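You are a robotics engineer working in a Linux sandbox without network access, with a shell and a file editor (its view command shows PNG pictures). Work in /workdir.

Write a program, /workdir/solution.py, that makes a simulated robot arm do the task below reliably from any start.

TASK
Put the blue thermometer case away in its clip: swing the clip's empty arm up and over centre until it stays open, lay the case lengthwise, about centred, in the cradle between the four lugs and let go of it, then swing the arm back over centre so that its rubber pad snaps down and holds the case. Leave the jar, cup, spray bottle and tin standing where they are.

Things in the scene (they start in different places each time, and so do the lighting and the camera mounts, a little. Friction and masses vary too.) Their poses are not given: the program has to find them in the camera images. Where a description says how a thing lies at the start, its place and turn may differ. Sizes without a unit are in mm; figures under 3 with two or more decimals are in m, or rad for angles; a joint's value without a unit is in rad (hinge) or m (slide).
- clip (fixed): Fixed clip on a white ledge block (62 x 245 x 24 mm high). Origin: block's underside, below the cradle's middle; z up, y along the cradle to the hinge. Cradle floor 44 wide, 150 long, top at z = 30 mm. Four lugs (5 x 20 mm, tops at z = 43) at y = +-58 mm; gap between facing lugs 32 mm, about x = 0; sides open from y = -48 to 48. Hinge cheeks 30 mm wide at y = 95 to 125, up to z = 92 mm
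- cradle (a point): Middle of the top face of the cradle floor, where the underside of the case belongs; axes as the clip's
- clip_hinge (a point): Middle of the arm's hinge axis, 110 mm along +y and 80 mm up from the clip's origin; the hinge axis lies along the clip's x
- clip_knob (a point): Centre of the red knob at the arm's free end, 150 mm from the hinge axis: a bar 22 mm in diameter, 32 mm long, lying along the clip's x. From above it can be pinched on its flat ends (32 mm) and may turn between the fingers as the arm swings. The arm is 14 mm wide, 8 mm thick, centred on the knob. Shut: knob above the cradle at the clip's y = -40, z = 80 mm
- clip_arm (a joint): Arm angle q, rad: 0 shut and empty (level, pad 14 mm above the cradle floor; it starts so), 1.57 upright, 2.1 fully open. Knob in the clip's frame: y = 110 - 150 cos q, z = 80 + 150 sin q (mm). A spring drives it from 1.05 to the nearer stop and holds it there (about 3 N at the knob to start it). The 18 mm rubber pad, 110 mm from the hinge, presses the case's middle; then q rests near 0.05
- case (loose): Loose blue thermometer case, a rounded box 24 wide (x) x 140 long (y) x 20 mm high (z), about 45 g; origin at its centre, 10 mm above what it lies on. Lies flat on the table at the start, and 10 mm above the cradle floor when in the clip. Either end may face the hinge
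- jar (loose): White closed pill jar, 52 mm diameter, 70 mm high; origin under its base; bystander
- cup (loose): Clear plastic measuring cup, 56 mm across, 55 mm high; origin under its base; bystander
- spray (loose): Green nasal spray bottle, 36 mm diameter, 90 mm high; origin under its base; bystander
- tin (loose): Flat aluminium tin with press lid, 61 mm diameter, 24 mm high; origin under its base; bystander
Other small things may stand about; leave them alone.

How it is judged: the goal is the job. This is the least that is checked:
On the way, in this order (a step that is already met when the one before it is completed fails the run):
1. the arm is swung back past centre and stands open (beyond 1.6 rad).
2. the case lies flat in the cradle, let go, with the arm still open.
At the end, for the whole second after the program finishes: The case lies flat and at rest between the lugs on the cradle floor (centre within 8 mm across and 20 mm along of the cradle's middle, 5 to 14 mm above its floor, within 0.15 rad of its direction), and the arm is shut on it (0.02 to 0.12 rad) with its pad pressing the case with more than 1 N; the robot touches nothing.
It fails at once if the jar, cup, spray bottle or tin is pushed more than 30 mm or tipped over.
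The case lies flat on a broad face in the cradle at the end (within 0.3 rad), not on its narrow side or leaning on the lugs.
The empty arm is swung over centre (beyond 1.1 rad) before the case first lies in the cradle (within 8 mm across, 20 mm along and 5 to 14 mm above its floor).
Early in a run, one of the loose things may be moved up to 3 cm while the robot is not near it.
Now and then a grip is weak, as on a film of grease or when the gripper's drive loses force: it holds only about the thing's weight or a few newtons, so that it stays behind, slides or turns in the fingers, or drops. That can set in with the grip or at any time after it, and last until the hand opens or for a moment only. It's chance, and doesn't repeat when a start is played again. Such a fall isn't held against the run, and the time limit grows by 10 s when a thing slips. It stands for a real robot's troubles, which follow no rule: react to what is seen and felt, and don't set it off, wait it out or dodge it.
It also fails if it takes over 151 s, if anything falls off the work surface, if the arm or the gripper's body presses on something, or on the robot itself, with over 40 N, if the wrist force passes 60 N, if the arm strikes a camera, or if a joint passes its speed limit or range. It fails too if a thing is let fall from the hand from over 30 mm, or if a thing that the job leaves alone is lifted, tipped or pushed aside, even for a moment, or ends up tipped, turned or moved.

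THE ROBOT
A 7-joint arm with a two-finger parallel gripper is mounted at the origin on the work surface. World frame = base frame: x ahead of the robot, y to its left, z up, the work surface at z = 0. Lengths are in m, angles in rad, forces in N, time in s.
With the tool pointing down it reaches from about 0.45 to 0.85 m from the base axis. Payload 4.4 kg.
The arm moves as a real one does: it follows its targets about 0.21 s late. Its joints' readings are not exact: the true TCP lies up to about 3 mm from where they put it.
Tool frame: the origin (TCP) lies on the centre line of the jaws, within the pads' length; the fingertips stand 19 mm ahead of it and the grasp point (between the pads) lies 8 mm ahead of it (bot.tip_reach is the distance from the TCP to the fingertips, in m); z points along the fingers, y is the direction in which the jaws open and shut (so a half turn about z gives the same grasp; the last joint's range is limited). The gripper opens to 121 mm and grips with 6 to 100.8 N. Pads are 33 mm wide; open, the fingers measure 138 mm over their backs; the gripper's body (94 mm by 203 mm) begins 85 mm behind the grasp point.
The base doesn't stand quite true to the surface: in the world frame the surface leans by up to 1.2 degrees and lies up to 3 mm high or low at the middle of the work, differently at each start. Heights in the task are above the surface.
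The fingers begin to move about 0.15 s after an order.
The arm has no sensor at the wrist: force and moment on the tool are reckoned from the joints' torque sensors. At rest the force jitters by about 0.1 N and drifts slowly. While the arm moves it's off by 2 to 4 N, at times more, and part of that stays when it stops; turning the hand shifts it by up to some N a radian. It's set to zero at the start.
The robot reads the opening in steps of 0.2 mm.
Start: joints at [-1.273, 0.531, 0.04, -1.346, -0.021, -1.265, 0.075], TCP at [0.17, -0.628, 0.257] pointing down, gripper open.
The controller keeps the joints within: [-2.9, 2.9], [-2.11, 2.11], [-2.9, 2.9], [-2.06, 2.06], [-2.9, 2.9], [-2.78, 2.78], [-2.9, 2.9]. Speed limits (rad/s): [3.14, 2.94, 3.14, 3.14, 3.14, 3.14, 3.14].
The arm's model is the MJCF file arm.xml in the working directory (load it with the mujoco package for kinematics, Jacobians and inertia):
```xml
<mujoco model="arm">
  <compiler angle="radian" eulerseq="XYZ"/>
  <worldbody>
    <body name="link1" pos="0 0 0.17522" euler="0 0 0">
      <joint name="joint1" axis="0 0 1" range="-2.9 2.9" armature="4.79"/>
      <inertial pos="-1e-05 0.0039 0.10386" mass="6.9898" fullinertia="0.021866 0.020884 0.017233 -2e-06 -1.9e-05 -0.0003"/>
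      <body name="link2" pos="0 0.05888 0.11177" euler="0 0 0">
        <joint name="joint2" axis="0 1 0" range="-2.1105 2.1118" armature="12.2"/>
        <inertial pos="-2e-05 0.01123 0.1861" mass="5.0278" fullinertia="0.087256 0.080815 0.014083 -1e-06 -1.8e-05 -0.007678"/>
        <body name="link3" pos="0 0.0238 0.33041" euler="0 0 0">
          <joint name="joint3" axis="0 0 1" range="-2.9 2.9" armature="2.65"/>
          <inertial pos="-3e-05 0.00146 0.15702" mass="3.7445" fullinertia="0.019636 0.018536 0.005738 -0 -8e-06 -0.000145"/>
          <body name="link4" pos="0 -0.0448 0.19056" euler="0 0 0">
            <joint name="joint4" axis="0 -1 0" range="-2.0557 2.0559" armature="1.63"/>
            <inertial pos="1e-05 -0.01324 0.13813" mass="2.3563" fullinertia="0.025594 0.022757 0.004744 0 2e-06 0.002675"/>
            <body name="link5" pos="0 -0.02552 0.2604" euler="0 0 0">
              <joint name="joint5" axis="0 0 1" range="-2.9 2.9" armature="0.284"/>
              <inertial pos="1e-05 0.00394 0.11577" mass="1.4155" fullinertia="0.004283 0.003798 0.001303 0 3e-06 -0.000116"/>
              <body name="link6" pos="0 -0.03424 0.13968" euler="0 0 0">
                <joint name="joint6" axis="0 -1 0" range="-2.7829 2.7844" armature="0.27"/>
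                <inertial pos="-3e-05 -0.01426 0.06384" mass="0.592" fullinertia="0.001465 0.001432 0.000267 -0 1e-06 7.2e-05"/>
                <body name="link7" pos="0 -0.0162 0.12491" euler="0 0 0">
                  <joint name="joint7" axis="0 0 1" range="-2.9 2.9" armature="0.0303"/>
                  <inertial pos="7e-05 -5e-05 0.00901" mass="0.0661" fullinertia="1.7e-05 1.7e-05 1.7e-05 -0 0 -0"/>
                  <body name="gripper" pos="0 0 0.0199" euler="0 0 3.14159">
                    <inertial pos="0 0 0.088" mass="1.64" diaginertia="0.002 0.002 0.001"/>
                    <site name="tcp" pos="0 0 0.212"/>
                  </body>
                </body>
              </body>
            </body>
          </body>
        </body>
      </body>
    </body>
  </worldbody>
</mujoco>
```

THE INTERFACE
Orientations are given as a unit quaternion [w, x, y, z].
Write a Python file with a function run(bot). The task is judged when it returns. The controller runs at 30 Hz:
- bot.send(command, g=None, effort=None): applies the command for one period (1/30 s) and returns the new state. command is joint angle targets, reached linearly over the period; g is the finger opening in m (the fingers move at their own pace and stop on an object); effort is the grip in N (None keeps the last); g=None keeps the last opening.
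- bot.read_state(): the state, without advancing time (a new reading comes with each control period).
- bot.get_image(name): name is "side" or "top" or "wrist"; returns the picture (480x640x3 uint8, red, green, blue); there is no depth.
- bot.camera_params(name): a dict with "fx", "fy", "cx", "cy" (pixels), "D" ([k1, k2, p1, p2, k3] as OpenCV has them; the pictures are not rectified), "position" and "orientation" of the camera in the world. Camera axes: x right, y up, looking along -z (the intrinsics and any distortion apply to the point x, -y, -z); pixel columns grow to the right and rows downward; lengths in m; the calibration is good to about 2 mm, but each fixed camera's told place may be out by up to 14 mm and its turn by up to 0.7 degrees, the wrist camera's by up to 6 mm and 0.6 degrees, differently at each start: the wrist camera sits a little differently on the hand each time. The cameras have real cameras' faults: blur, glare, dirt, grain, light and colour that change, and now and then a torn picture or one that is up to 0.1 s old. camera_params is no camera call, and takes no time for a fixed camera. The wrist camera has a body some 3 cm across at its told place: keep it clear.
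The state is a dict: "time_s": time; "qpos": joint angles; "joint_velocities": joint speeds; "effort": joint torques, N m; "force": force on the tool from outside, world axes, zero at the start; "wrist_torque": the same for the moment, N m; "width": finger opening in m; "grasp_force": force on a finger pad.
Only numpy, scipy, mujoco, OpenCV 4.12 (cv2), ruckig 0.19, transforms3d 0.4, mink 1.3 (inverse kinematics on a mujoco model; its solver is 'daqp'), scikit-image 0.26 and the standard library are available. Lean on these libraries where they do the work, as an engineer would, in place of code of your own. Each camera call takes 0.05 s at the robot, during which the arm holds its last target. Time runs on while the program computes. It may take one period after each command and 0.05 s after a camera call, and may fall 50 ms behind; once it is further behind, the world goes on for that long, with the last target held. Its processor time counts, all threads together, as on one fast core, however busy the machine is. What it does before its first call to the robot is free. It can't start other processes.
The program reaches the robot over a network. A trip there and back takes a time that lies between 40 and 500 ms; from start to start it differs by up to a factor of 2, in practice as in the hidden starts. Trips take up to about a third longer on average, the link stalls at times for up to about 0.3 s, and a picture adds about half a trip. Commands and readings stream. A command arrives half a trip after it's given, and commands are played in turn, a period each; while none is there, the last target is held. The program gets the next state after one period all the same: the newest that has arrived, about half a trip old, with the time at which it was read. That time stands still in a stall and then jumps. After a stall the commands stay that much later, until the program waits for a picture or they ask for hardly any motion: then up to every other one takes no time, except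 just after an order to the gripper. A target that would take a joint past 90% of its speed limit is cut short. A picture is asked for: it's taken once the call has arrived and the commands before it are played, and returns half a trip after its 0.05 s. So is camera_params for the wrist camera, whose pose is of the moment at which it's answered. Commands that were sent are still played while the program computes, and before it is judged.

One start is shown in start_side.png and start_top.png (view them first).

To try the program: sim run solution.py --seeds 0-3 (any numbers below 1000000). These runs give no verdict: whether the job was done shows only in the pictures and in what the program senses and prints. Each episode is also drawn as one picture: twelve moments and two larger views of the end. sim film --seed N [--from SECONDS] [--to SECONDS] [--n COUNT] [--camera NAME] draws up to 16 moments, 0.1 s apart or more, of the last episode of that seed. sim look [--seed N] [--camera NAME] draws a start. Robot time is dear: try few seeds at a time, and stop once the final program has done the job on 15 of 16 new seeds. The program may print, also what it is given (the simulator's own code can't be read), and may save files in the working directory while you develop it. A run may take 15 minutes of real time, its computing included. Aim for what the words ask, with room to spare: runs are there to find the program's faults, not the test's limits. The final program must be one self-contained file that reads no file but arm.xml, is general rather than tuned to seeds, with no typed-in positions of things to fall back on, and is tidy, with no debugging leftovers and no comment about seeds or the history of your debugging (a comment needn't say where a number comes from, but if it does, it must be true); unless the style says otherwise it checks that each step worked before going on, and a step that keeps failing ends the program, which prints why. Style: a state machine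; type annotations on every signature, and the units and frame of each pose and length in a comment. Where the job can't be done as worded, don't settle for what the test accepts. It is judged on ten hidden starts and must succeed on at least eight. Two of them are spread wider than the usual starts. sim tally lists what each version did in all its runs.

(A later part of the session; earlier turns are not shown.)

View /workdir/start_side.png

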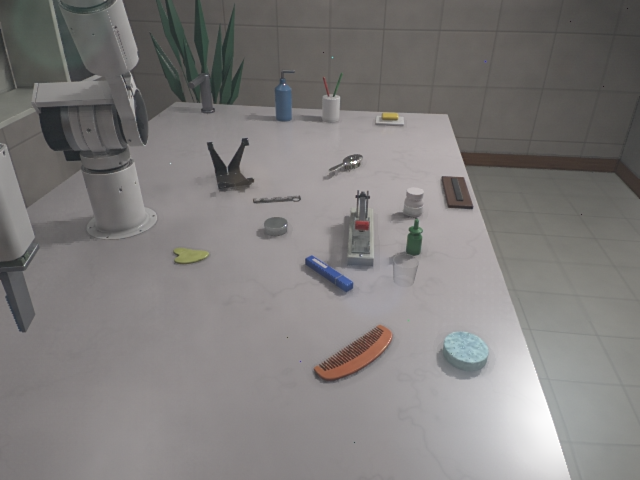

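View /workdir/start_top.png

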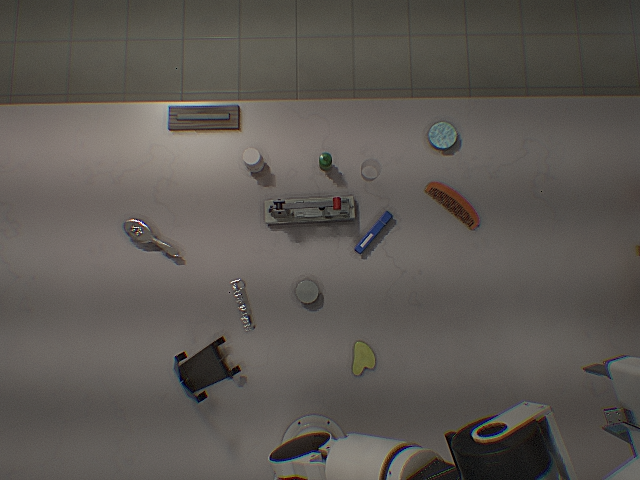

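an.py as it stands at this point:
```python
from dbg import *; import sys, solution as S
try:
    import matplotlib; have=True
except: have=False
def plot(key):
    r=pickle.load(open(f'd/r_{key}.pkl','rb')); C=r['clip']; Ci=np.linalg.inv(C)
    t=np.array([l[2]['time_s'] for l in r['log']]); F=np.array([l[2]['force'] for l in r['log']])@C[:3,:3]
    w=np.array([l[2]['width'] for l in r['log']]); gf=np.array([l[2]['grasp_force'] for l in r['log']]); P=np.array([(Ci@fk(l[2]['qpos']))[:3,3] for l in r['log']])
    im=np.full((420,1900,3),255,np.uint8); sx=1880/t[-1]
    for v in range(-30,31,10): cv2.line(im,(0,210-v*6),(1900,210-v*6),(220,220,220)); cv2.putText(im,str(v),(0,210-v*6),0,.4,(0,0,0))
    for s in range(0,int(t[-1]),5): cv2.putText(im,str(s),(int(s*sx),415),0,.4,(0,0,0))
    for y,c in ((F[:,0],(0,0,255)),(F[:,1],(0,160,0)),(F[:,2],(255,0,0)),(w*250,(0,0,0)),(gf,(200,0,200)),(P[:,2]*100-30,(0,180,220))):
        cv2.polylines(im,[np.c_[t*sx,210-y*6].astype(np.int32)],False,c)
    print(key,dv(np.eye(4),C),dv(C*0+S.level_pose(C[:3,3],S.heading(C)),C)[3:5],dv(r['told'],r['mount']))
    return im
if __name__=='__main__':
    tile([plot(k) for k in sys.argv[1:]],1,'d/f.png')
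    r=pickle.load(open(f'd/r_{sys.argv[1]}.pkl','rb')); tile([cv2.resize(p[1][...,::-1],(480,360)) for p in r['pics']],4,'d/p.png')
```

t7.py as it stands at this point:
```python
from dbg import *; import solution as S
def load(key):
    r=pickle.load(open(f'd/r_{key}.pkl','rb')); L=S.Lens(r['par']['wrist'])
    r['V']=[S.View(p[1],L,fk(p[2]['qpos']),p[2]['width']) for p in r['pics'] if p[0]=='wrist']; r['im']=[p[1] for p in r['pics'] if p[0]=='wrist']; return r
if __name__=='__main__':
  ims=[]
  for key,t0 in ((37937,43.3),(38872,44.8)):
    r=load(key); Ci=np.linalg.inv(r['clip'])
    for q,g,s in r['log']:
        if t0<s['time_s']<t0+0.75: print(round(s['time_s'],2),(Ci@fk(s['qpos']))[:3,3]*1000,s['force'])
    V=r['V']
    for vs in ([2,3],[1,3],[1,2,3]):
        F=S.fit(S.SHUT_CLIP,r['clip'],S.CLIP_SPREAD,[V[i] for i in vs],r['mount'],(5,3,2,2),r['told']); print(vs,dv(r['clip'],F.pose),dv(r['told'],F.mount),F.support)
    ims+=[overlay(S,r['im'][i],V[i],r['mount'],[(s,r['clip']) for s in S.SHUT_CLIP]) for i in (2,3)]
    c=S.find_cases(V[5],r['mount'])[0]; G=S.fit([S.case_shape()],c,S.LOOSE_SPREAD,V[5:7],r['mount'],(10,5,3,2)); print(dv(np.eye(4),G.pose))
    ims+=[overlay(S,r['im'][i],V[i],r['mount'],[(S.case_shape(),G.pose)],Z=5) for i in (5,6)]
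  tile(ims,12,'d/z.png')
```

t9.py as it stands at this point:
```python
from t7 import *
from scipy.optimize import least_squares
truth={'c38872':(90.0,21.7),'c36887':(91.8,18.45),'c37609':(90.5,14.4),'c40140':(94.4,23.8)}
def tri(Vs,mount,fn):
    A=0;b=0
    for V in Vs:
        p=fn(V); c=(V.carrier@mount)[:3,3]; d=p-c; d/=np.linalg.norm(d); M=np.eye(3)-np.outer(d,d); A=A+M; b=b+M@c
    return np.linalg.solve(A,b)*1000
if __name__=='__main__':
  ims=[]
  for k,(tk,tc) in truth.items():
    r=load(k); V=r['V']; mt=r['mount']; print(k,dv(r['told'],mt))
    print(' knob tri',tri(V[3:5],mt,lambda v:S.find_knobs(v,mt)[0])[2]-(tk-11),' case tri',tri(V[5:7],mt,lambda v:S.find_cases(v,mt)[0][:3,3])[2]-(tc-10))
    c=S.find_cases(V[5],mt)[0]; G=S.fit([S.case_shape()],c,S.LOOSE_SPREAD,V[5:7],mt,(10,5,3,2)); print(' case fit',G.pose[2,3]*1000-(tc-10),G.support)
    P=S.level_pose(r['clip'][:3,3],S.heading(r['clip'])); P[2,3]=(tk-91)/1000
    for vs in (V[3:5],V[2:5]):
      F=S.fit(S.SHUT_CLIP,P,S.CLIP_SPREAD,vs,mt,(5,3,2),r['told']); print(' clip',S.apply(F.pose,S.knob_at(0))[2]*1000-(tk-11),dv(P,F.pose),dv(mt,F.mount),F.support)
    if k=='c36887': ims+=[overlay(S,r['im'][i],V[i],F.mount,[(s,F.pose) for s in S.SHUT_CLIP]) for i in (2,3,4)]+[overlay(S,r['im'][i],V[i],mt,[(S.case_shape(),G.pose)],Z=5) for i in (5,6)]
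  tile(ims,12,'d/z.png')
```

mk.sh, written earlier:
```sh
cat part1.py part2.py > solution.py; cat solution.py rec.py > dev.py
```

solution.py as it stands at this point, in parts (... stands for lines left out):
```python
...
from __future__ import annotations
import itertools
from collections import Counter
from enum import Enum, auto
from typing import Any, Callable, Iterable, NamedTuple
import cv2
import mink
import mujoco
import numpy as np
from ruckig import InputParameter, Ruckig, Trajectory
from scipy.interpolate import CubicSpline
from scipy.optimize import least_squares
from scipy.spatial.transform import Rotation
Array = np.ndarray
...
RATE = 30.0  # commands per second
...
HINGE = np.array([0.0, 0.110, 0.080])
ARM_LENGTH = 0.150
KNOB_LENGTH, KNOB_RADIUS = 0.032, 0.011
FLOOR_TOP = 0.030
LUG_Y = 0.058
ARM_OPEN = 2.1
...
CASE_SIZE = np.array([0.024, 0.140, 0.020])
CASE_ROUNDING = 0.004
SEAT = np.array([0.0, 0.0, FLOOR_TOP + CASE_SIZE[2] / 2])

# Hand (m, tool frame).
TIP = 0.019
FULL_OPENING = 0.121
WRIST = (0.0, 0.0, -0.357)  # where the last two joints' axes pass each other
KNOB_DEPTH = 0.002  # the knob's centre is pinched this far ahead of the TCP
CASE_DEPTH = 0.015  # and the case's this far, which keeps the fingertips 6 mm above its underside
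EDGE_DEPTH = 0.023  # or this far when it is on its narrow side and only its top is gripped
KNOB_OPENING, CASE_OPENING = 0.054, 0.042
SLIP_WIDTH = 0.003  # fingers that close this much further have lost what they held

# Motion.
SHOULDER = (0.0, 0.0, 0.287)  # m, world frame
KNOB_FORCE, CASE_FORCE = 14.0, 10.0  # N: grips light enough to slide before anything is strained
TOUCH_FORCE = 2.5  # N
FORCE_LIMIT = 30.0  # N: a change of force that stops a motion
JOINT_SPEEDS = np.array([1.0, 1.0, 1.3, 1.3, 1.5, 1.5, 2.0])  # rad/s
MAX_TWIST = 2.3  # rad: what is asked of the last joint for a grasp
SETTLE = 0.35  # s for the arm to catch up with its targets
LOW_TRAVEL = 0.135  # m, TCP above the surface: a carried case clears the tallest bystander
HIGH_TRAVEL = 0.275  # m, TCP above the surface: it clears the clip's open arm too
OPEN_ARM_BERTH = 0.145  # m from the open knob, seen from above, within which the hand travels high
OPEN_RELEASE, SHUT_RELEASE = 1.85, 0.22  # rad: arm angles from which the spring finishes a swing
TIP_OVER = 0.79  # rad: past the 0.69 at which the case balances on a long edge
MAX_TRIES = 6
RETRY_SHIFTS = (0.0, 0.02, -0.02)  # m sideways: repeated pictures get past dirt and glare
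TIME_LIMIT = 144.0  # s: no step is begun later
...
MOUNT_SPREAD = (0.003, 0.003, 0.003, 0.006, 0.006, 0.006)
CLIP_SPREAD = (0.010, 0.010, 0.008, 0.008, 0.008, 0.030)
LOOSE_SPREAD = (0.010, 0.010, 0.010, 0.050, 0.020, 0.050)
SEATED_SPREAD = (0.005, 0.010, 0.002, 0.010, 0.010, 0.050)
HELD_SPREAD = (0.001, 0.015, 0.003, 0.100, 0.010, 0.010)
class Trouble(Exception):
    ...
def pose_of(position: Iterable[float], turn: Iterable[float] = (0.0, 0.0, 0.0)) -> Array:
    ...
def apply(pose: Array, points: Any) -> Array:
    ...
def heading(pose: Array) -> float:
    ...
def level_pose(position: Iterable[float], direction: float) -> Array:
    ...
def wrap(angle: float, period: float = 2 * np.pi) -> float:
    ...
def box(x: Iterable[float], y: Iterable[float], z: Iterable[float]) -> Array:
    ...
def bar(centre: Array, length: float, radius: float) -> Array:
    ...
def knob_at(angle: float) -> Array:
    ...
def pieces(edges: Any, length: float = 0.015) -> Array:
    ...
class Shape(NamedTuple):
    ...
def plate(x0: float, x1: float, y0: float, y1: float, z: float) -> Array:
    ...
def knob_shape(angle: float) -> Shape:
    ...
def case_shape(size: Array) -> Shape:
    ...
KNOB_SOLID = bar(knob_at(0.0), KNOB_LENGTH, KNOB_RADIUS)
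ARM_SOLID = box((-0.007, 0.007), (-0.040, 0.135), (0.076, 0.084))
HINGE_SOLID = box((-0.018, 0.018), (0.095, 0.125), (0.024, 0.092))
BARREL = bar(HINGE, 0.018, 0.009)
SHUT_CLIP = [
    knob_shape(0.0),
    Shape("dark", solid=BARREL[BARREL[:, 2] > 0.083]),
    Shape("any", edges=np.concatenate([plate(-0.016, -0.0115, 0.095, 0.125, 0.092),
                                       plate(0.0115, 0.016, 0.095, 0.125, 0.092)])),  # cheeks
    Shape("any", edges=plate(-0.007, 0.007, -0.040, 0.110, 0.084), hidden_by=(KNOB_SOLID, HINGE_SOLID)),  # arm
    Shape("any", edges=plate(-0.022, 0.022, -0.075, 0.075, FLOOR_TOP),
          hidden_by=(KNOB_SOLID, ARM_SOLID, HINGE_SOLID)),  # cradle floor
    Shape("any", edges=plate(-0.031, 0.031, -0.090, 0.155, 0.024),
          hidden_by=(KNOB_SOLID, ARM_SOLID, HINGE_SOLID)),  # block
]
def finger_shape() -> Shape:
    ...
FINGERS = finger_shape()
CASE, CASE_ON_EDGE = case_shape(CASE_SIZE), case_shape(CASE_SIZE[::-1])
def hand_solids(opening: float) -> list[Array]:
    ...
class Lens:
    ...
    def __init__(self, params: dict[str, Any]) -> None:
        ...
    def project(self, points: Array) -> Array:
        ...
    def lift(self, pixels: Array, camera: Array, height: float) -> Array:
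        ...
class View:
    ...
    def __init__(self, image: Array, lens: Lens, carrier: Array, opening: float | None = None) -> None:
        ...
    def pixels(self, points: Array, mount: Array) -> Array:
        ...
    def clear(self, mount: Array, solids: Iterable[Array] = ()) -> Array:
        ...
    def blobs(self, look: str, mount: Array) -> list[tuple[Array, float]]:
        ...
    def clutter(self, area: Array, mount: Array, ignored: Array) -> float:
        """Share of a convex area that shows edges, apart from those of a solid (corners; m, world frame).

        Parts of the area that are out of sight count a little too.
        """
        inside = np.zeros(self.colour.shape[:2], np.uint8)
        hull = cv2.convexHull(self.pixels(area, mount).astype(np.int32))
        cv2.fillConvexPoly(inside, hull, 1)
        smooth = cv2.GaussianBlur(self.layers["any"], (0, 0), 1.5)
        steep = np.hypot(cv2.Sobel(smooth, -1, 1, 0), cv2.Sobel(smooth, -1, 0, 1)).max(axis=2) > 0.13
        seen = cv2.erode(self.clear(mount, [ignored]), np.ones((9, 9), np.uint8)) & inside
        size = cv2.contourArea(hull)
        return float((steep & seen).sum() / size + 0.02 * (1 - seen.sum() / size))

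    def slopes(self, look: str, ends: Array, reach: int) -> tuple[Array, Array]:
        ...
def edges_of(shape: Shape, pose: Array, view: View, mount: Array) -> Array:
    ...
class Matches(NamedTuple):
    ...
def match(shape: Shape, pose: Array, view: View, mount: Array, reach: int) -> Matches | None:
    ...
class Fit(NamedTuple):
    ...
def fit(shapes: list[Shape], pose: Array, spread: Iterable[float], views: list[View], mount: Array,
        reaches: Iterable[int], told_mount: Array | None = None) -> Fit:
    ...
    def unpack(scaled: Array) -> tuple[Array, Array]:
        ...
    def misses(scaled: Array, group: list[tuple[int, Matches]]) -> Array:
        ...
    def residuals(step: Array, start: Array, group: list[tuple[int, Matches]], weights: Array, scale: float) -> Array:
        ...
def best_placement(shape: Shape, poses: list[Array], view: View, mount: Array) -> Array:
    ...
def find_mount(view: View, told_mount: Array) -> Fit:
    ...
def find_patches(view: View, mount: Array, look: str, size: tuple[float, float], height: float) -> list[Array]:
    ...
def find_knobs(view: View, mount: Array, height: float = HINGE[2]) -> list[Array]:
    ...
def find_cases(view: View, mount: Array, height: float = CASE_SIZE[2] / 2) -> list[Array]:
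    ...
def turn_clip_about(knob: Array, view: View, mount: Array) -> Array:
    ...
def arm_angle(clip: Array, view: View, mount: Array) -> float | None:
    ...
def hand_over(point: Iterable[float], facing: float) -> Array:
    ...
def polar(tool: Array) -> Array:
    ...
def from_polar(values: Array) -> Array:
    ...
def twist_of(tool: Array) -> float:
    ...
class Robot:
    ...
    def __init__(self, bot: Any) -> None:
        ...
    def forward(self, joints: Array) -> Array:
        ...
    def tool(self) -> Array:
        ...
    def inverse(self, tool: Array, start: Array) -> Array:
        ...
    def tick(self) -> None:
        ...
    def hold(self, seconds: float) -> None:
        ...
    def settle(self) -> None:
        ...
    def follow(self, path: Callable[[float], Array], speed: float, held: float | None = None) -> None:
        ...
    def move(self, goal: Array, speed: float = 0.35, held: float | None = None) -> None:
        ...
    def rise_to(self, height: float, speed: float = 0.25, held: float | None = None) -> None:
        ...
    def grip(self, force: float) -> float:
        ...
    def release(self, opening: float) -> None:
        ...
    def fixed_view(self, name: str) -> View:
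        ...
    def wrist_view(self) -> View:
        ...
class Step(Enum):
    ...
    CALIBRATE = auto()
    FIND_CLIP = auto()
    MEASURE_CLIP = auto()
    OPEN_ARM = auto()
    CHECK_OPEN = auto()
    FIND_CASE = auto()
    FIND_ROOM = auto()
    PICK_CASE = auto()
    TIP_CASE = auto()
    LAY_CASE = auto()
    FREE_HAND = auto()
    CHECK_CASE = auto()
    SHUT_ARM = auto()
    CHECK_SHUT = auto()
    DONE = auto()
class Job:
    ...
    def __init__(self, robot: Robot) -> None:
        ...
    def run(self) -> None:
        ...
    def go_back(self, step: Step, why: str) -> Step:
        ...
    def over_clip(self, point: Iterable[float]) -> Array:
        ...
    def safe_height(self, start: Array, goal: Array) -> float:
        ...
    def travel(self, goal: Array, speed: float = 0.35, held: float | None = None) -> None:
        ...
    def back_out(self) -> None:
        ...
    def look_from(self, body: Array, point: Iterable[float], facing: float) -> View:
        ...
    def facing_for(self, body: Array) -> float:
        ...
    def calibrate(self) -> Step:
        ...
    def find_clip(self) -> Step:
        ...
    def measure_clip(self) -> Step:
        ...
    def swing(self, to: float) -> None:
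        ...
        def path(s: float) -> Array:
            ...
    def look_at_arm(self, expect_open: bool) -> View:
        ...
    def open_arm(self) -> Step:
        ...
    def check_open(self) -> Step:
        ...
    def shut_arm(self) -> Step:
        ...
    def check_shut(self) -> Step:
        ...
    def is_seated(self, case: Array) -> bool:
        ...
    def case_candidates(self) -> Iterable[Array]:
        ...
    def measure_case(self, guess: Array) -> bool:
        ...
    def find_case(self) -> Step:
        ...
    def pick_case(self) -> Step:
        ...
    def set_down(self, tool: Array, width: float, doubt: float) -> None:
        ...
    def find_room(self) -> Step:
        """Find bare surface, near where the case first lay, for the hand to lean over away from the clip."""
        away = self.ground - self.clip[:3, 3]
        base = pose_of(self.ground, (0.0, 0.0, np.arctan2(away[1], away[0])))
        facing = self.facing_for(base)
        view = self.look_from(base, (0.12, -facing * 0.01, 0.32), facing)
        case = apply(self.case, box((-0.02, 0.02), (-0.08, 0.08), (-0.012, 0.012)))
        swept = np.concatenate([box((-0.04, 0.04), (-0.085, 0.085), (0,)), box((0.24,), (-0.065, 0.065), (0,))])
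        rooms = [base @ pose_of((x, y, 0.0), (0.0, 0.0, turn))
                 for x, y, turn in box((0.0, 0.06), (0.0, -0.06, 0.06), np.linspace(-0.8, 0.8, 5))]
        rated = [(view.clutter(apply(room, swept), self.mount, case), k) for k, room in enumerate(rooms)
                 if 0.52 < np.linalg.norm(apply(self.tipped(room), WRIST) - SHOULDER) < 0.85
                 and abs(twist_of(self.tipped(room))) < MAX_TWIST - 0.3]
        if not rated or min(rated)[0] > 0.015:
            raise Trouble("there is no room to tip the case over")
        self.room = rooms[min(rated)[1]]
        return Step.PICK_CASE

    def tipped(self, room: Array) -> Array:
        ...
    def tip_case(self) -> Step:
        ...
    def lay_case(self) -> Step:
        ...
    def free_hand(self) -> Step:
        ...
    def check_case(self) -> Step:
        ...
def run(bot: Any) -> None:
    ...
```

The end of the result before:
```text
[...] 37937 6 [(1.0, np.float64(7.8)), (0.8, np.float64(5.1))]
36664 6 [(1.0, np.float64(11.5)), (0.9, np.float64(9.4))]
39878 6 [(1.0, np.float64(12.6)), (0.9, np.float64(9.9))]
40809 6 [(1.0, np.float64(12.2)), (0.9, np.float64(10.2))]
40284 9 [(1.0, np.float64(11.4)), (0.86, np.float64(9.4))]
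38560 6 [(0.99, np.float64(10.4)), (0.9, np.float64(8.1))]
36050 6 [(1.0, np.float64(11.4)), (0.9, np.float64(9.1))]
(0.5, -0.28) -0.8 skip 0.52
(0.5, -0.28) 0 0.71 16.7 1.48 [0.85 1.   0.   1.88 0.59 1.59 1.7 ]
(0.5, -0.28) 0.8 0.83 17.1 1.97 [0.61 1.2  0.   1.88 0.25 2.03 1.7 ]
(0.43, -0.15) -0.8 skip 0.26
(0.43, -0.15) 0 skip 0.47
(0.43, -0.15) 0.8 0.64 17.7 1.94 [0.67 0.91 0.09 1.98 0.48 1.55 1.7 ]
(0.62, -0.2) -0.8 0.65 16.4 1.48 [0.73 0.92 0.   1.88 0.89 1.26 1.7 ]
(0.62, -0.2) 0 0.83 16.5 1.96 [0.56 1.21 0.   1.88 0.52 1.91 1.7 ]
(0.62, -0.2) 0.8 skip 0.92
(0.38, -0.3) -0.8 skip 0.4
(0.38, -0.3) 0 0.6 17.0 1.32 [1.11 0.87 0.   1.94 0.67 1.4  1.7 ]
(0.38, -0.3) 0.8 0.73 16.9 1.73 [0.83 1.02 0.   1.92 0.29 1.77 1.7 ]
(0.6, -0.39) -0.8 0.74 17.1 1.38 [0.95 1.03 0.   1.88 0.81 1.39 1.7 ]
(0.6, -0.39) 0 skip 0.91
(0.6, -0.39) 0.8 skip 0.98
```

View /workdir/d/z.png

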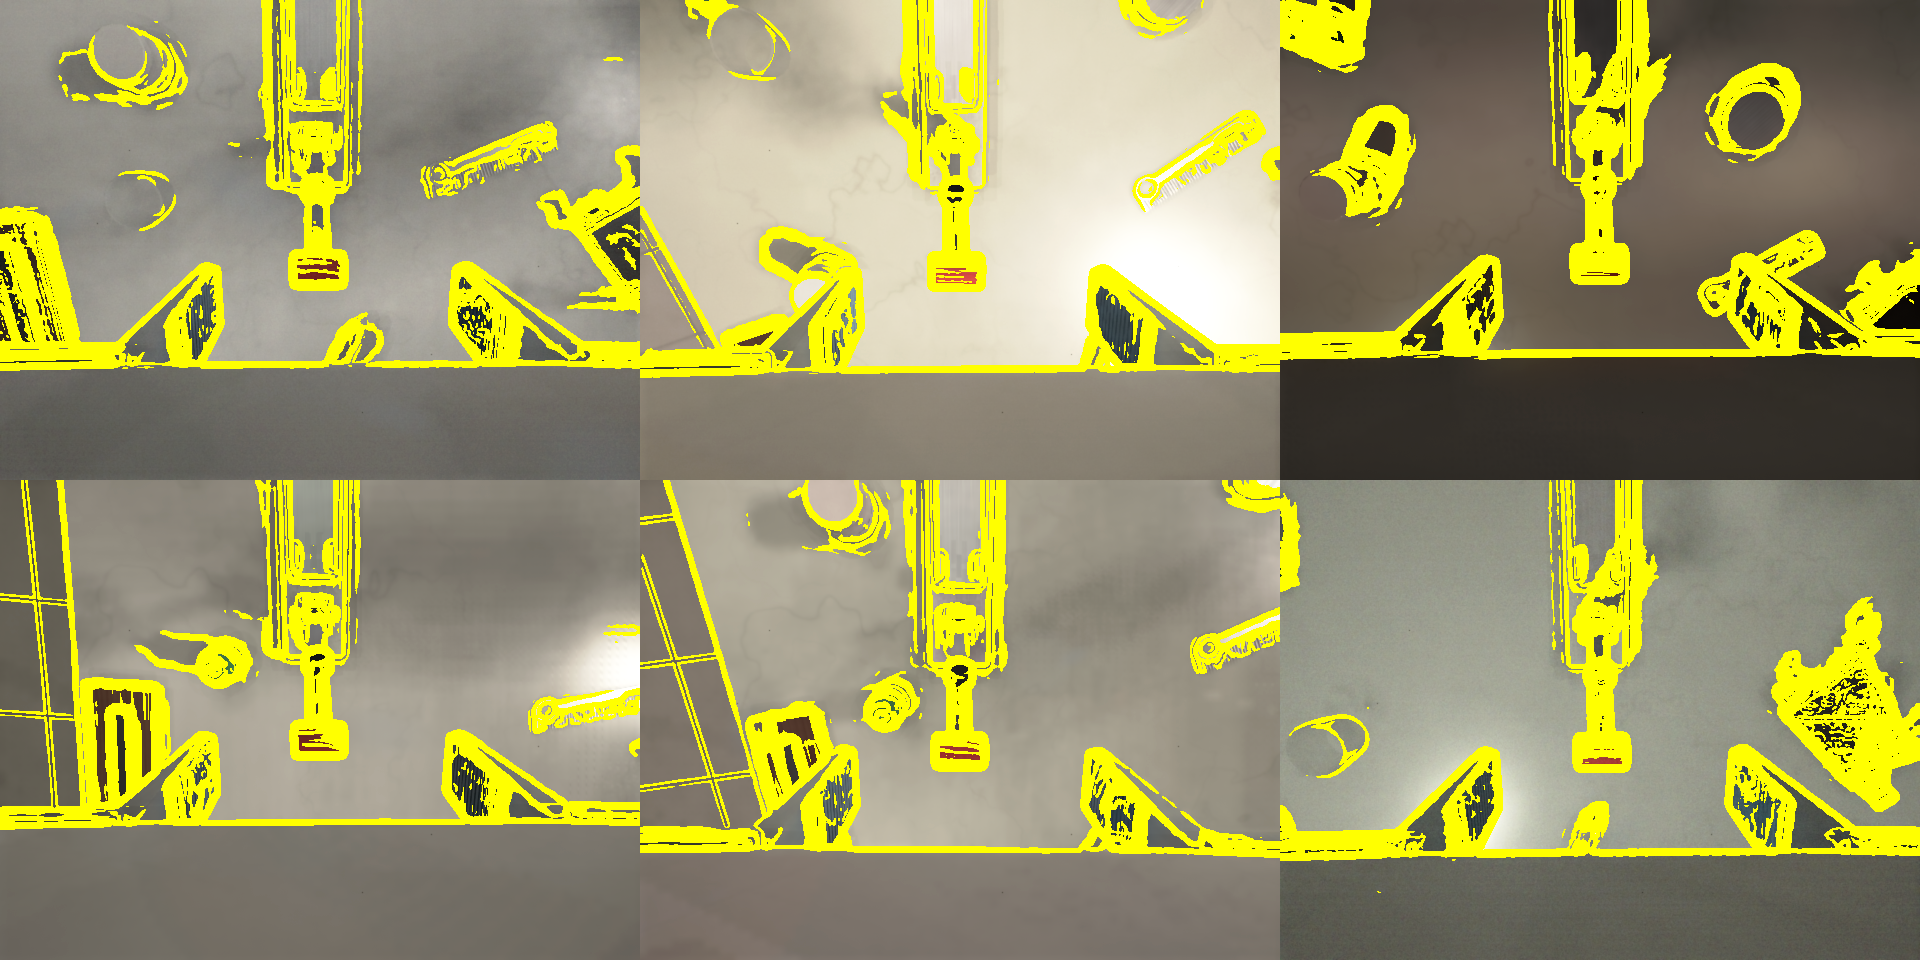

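```bash
cd /workdir; sed -i 's/.max(axis=2) > 0.13/.max(axis=2) > 0.10/; s/EDGE_DEPTH = 0.023 /EDGE_DEPTH = 0.0215 /' part1.py; sed -i 's/min(rated)\[0\] > 0.015/min(rated)[0] > 0.01/' part2.py; cat >> mk.sh <<'E'
for v in A B; do plan="(9,0.16,1.4)"; [ $v = B ] && plan="(9,0.06,0.9)"; (cat solution.py inj.py; sed "s/^    try:$/    inject(p,lambda: job,$plan)\n    try:/" rec.py) > inj$v.py; done
E
sh mk.sh; sim run injB.py --seeds 6; sim run injA.py --seeds 7
```

```text
seed 6: ran (131.37 s, 1.88 s of it while the program computed)
  peaks (forces smoothed over 0.04 s; joint_speed as a share of its limit): {'wrist_N': 12.25, 'joint_speed': 0.63}
  printed:
      0.0 s  CALIBRATE
      1.4 s  FIND_CLIP
      6.1 s  MEASURE_CLIP
     15.0 s  OPEN_ARM
     24.0 s  CHECK_OPEN
             the clip's arm stands at 2.10 rad
     26.5 s  FIND_CASE
     32.7 s  PICK_CASE
     38.3 s  LAY_CASE
       INJECT d
             trouble: it slipped out of the fingers
     40.7 s  FREE_HAND
     42.6 s  FIND_CASE
             trouble: the case lies on its narrow side
     50.3 s  FIND_ROOM
     53.5 s  PICK_CASE
             trouble: it slipped out of the fingers
     61.0 s  FREE_HAND
     62.9 s  FIND_CASE
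             trouble: the case lies on its narrow side
     68.4 s  FIND_ROOM
     71.6 s  PICK_CASE
     79.6 s  TIP_CASE
     96.3 s  FIND_CASE
    100.1 s  PICK_CASE
    105.8 s  LAY_CASE
    115.2 s  CHECK_CASE
    117.8 s  SHUT_ARM
       INJECT c
             trouble: it slipped out of the fingers
    126.4 s  CHECK_SHUT
             the clip's arm stands at 0.06 rad
    129.8 s  Done: the arm is shut on the case.
    rec 38221 fit0 0.89 | fit6 0.87 | fit2 0.86 | fit6 0.80 | case 1.00 [  36.6 -292.1   11.4] pitch -0.01 | case 0.88 [  37.6 -291.4    9.7] pitch -0.02 | case 0.39 [-93.4 -21.3  15.3] pitch 0.01 | case 1.00 [-95.3 -21.2  14.6] pitch -0.01 | case 0.49 [-92.6 -21.5  16.1] pitch -0.02 | case 1.00 [-94.6 -21.7  15.3] pitch -0.01 | case 1.00 [  45.3 -356.6   10.7] pitch -0.01 | case 0.90 [  44.3 -356.7    8.4] pitch 0.00 | case 1.00 [-0.1  1.6 89.1] pitch -0.00 | case 1.00 [ 0.2 -0.4 40.8] pitch -0.00 | case 0.83 [ 0.7 -0.9 40.7] pitch -0.00
seed 6 drawn, picture: /workdir/pics/film_24_6.png
1 run
seed 7: ran (94.31 s, 0.85 s of it while the program computed)
  peaks (forces smoothed over 0.04 s; joint_speed as a share of its limit): {'wrist_N': 21.79, 'joint_speed': 0.63}
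  printed:
      0.0 s  CALIBRATE
      1.6 s  FIND_CLIP
      6.9 s  MEASURE_CLIP
     15.8 s  OPEN_ARM
     25.0 s  CHECK_OPEN
             the clip's arm stands at 2.10 rad
     27.6 s  FIND_CASE
     34.5 s  PICK_CASE
     40.5 s  LAY_CASE
       INJECT d
             trouble: it slipped out of the fingers
     43.1 s  FREE_HAND
     45.3 s  FIND_CASE
     51.0 s  PICK_CASE
     56.7 s  LAY_CASE
     64.3 s  CHECK_CASE
     67.0 s  SHUT_ARM
       INJECT c
             trouble: it slipped out of the fingers
     75.0 s  CHECK_SHUT
             the clip's arm stands at 2.10 rad
             trouble: the arm is still open
     81.8 s  SHUT_ARM
     90.3 s  CHECK_SHUT
             the clip's arm stands at 0.08 rad
     92.7 s  Done: the arm is shut on the case.
    rec 33966 fit0 1.00 | fit6 0.89 | fit2 0.74 | fit6 0.78 | case 1.00 [  54.6 -413.9   11.4] pitch 0.00 | case 0.76 [  53.8 -412.9   10. ] pitch 0.02 | case 1.00 [  47.2 -136.6   13.3] pitch 0.01 | case 0.88 [  47.7 -135.3   11.3] pitch 0.01 | case 1.00 [ 0.2  1.  89. ] pitch 0.07 | case 0.90 [ 0.6 -0.4 43.5] pitch 0.01 | case 0.80 [ 0.7 -0.2 43.4] pitch 0.01
seed 7 drawn, picture: /workdir/pics/film_25_7.png
1 run
```

```bash
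cd /workdir; python an.py 38221 33966; sim film --seed 6 --from 78 --to 97 --n 16 --camera side
```

View /workdir/d/f.png

```text
38221 [549.7237  38.6485   1.9319   0.16     0.86    -4.9533] [0.1226 0.8658] [-1.5851  0.6677  3.6939  0.6413 -0.0033  0.3703]
33966 [495.3506 136.7733   0.3812   0.6715  -0.9454 -10.8271] [ 0.7566 -0.8766] [ 2.399   1.9013  0.734   0.7986 -0.2715  0.2915]
picture: /workdir/pics/part_0_6.png
```

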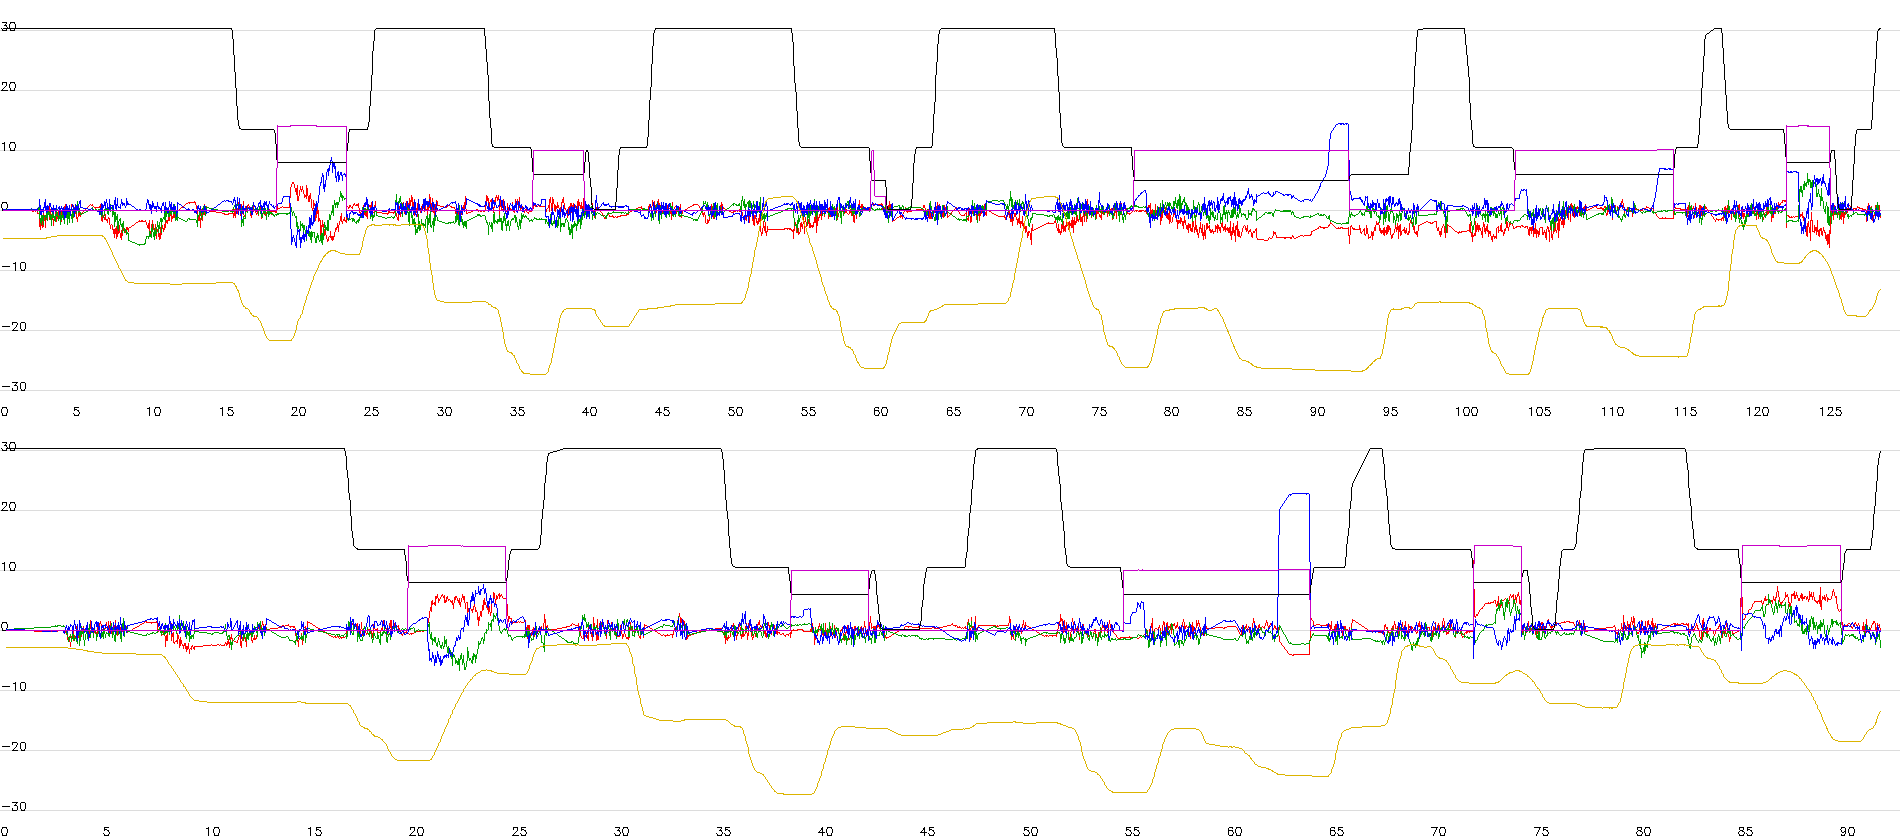

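View /workdir/pics/part_0_6.png

```bash
cd /workdir; cat > t15.py <<'E'
from t7 import *
# contact height at set-down (TCP z in clip frame, nominal 55) against what the pictures say
for k in (37937,36664,39878,40809,40284,38560,36050,38221,33966,37685):
    r=load(k); Ci=np.linalg.inv(r['clip']); P=np.array([(Ci@fk(l[2]['qpos']))[:3,3] for l in r['log']]); F=np.array([l[2]['force'][2] for l in r['log']]); w=np.array([l[2]['width'] for l in r['log']])
    m_=(np.hypot(P[:,0],P[:,1])<.01)&(P[:,2]<.07)&(abs(w-.024)<.001); i=np.where(m_)[0]; f0=np.median(F[i[:10]]); c=i[F[i]-f0>3.5]
    V=r['V']; mt=r['mount']
    f=S.fit([S.knob_shape(2.1)],r['clip'],(.003,.003,.003,.001,.001,.001),[V[5]],mt,(6,3,2))
    print(k,'contact',(P[c[0],2]*1000).round(1) if len(c) else None,'lowest',(P[i,2].min()*1000).round(1),'peak',(F[i].max()-f0).round(1),'tilt',dv(S.level_pose(r['clip'][:3,3],S.heading(r['clip'])),r['clip'])[3:5].round(2),'mount',dv(r['told'],mt).round(2),'open knob',dv(r['clip'],f.pose)[:3].round(1))
E
python t15.py
```

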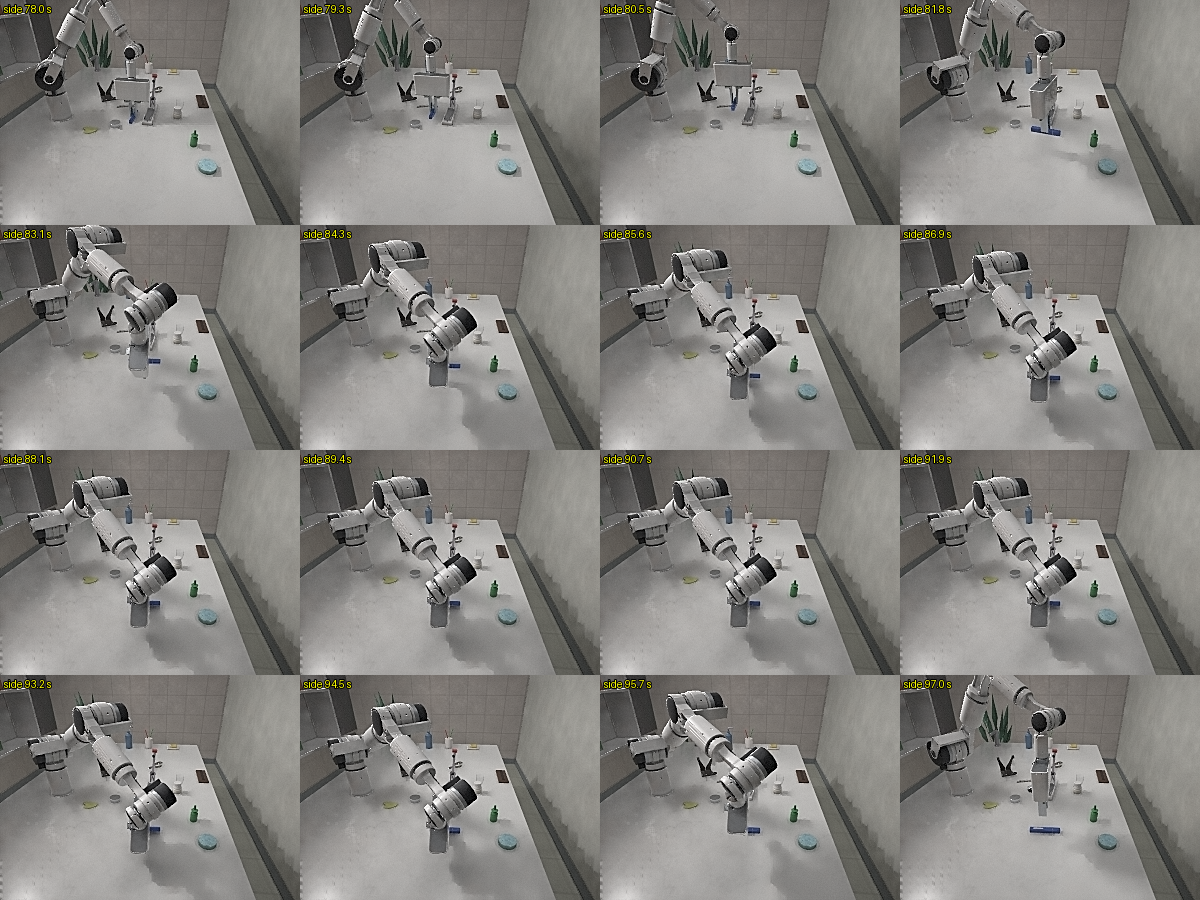

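```text
37937 contact None lowest 54.0 peak 2.4 tilt [0.4  0.23] mount [-2.07 -1.98  0.54  0.51  0.22  0.43] open knob [-0.6  0.7  0.1]
36664 contact 55.4 lowest 55.4 peak 7.7 tilt [ 0.99 -0.63] mount [ 0.97  3.53  4.24  0.36 -0.16 -0.34] open knob [0.5 1.4 0.4]
39878 contact 56.1 lowest 56.0 peak 5.1 tilt [-0.75  0.22] mount [ 0.27 -3.    1.52  0.23 -0.13  0.59] open knob [-2.3  2.   0.1]
40809 contact 56.7 lowest 56.6 peak 13.1 tilt [0.75 0.35] mount [ 2.22  1.09 -4.11 -0.15  0.22 -0.18] open knob [ 0.3  1.6 -0.4]
40284 contact None lowest 54.0 peak 2.2 tilt [-0.05  0.24] mount [-0.99  2.03  4.44 -0.04 -0.05  0.26] open knob [-1.3  1.7  0.1]
38560 contact 56.8 lowest 56.8 peak 6.9 tilt [-0.5   0.66] mount [-0.09  4.    1.33  0.02  0.21  0.4 ] open knob [-2.5  2.  -0.2]
36050 contact 56.6 lowest 56.6 peak 8.8 tilt [-0.7  -0.44] mount [ 1.81 -2.34  0.06  0.29 -0.27 -0.29] open knob [-0.6  1.7  0.6]
38221 contact 55.7 lowest 55.7 peak 7.4 tilt [0.12 0.87] mount [-1.59  0.67  3.69  0.64 -0.    0.37] open knob [-0.6  1.2 -0.3]
33966 contact 59.4 lowest 57.9 peak 22.6 tilt [ 0.76 -0.88] mount [ 2.4   1.9   0.73  0.8  -0.27  0.29] open knob [0.9 0.6 0.1]
37685 contact 58.5 lowest 58.3 peak 21.2 tilt [ 0.83 -0.32] mount [-1.22  5.82 -1.39  0.33 -0.1  -0.11] open knob [ 0.  0. -0.]
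```

```bash
cd /workdir; cat > t16.py <<'E'
from t9 import *
from collections import defaultdict
keys=(37937,36664,39878,40809,40284,38560,36050,38221,33966,37685)
D={k:load(k) for k in keys}; C={k:load(k) for k in truth}
res=defaultdict(list)
for k,r in D.items():
  for vi in (2,3,4):
    V=r['V'][vi]
    for si,sh in enumerate(S.SHUT_CLIP):
        m_=S.match(sh,r['clip'],V,r['mount'],4)
        if m_ is None: continue
        px=V.pixels(S.apply(r['clip'],m_.points),r['mount']); off=((m_.targets-px)*m_.normals).sum(1)
        ey=V.pixels(S.apply(r['clip'],m_.points+[0,.001,0]),r['mount'])-px; ey/=np.linalg.norm(ey,axis=1,keepdims=True); d=(ey*m_.normals).sum(1)
        for o,dd,w in zip(off,d,m_.weights):
            if w>.3: res[(si,'+y' if dd>.9 else '-y' if dd<-.9 else 'x',vi>2)].append(o)
for k in sorted(res): print(k,len(res[k]),np.round(np.percentile(res[k],[25,50,75]),1))
def ev(name,rough_only=False):
    o=[];p=[]
    for k,r in list(C.items())+list(D.items()):
        vs=r['V'][2:5]; mt=S.find_mount(r['V'][0],r['told']).mount; P=S.level_pose((*r['clip'][:2,3],0),S.heading(r['clip']))
        F=S.fit(S.SHUT_CLIP[:2],P,S.CLIP_SPREAD,vs,mt,(14,7,3),r['told'])
        if not rough_only: F=S.fit(S.SHUT_CLIP,S.level_pose(F.pose[:3,3],S.heading(F.pose)),S.CLIP_SPREAD,vs,F.mount,(4,3,2),r['told'])
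        p.append(dv(r['told'],F.mount)[3])
        if k in truth: o.append(S.apply(F.pose,S.knob_at(0))[2]*1000-(truth[k][0]-11))
        else:
            V=r['V'][-2]; G=S.fit([S.CASE],F.pose@S.pose_of(S.SEAT),(.005,.01,.02,.01,.01,.05),[V],F.mount,(6,3,2)); o.append(40-(np.linalg.inv(F.pose)@G.pose)[2,3]*1000)
    print(name,np.round(o,1),np.round(p,1))
ev('now'); ev('rough',True)
S.MOUNT_SPREAD=(.003,)*3+(.003,)*3; ev('tight')
E
python t16.py
```

```text
(0, '+y', False) 20 [-2.4 -2.  -1.7]
(0, '+y', True) 78 [-2.9 -2.4 -1.9]
(0, '-y', False) 40 [-1.  -0.8 -0.1]
(0, '-y', True) 80 [-2.5 -1.8 -1.4]
(0, 'x', False) 140 [-1.5 -1.1 -0.7]
(0, 'x', True) 218 [-2.  -1.6 -1. ]
(1, '+y', False) 20 [0.1 0.3 0.7]
(1, '+y', True) 40 [-0.2  0.3  0.9]
(1, '-y', False) 20 [0.  0.3 0.3]
(1, '-y', True) 40 [-1.1 -0.6 -0.1]
(1, 'x', False) 132 [-1.6  0.4  1.6]
(1, 'x', True) 140 [-0.1  1.7  2.5]
(2, '+y', False) 19 [-0.2  0.1  0.7]
(2, '+y', True) 33 [-0.2  0.2  0.8]
(2, '-y', False) 19 [-0.9 -0.2  0.9]
(2, '-y', True) 40 [-2.  -1.4 -0.9]
(2, 'x', False) 120 [-1.4  0.5  1.8]
(2, 'x', True) 232 [-1.2  1.1  2.1]
(3, 'x', False) 138 [-0.8  0.1  0.6]
(3, 'x', True) 274 [-0.7  0.2  1.1]
(4, '+y', True) 19 [-0.9 -0.3  0.6]
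(4, '-y', True) 59 [-0.2  0.2  0.6]
(4, 'x', False) 176 [-0.7 -0.1  0.4]
(4, 'x', True) 372 [-0.7 -0.   0.5]
(5, '+y', False) 50 [-0.7 -0.3  0.1]
(5, '+y', True) 15 [-1.9 -1.7 -1. ]
(5, '-y', False) 39 [-1.8 -1.  -0.6]
(5, '-y', True) 99 [-1.3 -0.6  0. ]
(5, 'x', False) 336 [-0.8 -0.4 -0.2]
(5, 'x', True) 553 [-0.8 -0.2  0.5]
now [-0.7 -1.1 -0.3 -1.4 -1.  -3.7 -3.1 -1.5 -1.  -0.5 -1.2 -1.   4.4 -2.8] [ 0.4  0.2  0.5  0.5  0.5  0.4  0.2 -0.2 -0.   0.   0.3  0.6  0.8  0.3]
rough [-0.   0.3  0.  -0.4 -0.3 -2.  -1.  -0.7 -0.2  0.5  0.6  0.2  5.8 -1.8] [ 0.4  0.2  0.4  0.4  0.4  0.3  0.2 -0.2 -0.  -0.   0.3  0.5  0.7  0.3]
tight [-0.8 -1.1 -0.5 -1.2 -0.9 -3.9 -3.5 -1.5 -1.  -0.5 -1.2 -0.9  4.6 -2.9] [ 0.4  0.2  0.4  0.5  0.4  0.3  0.2 -0.1 -0.   0.   0.3  0.6  0.6  0.3]
```

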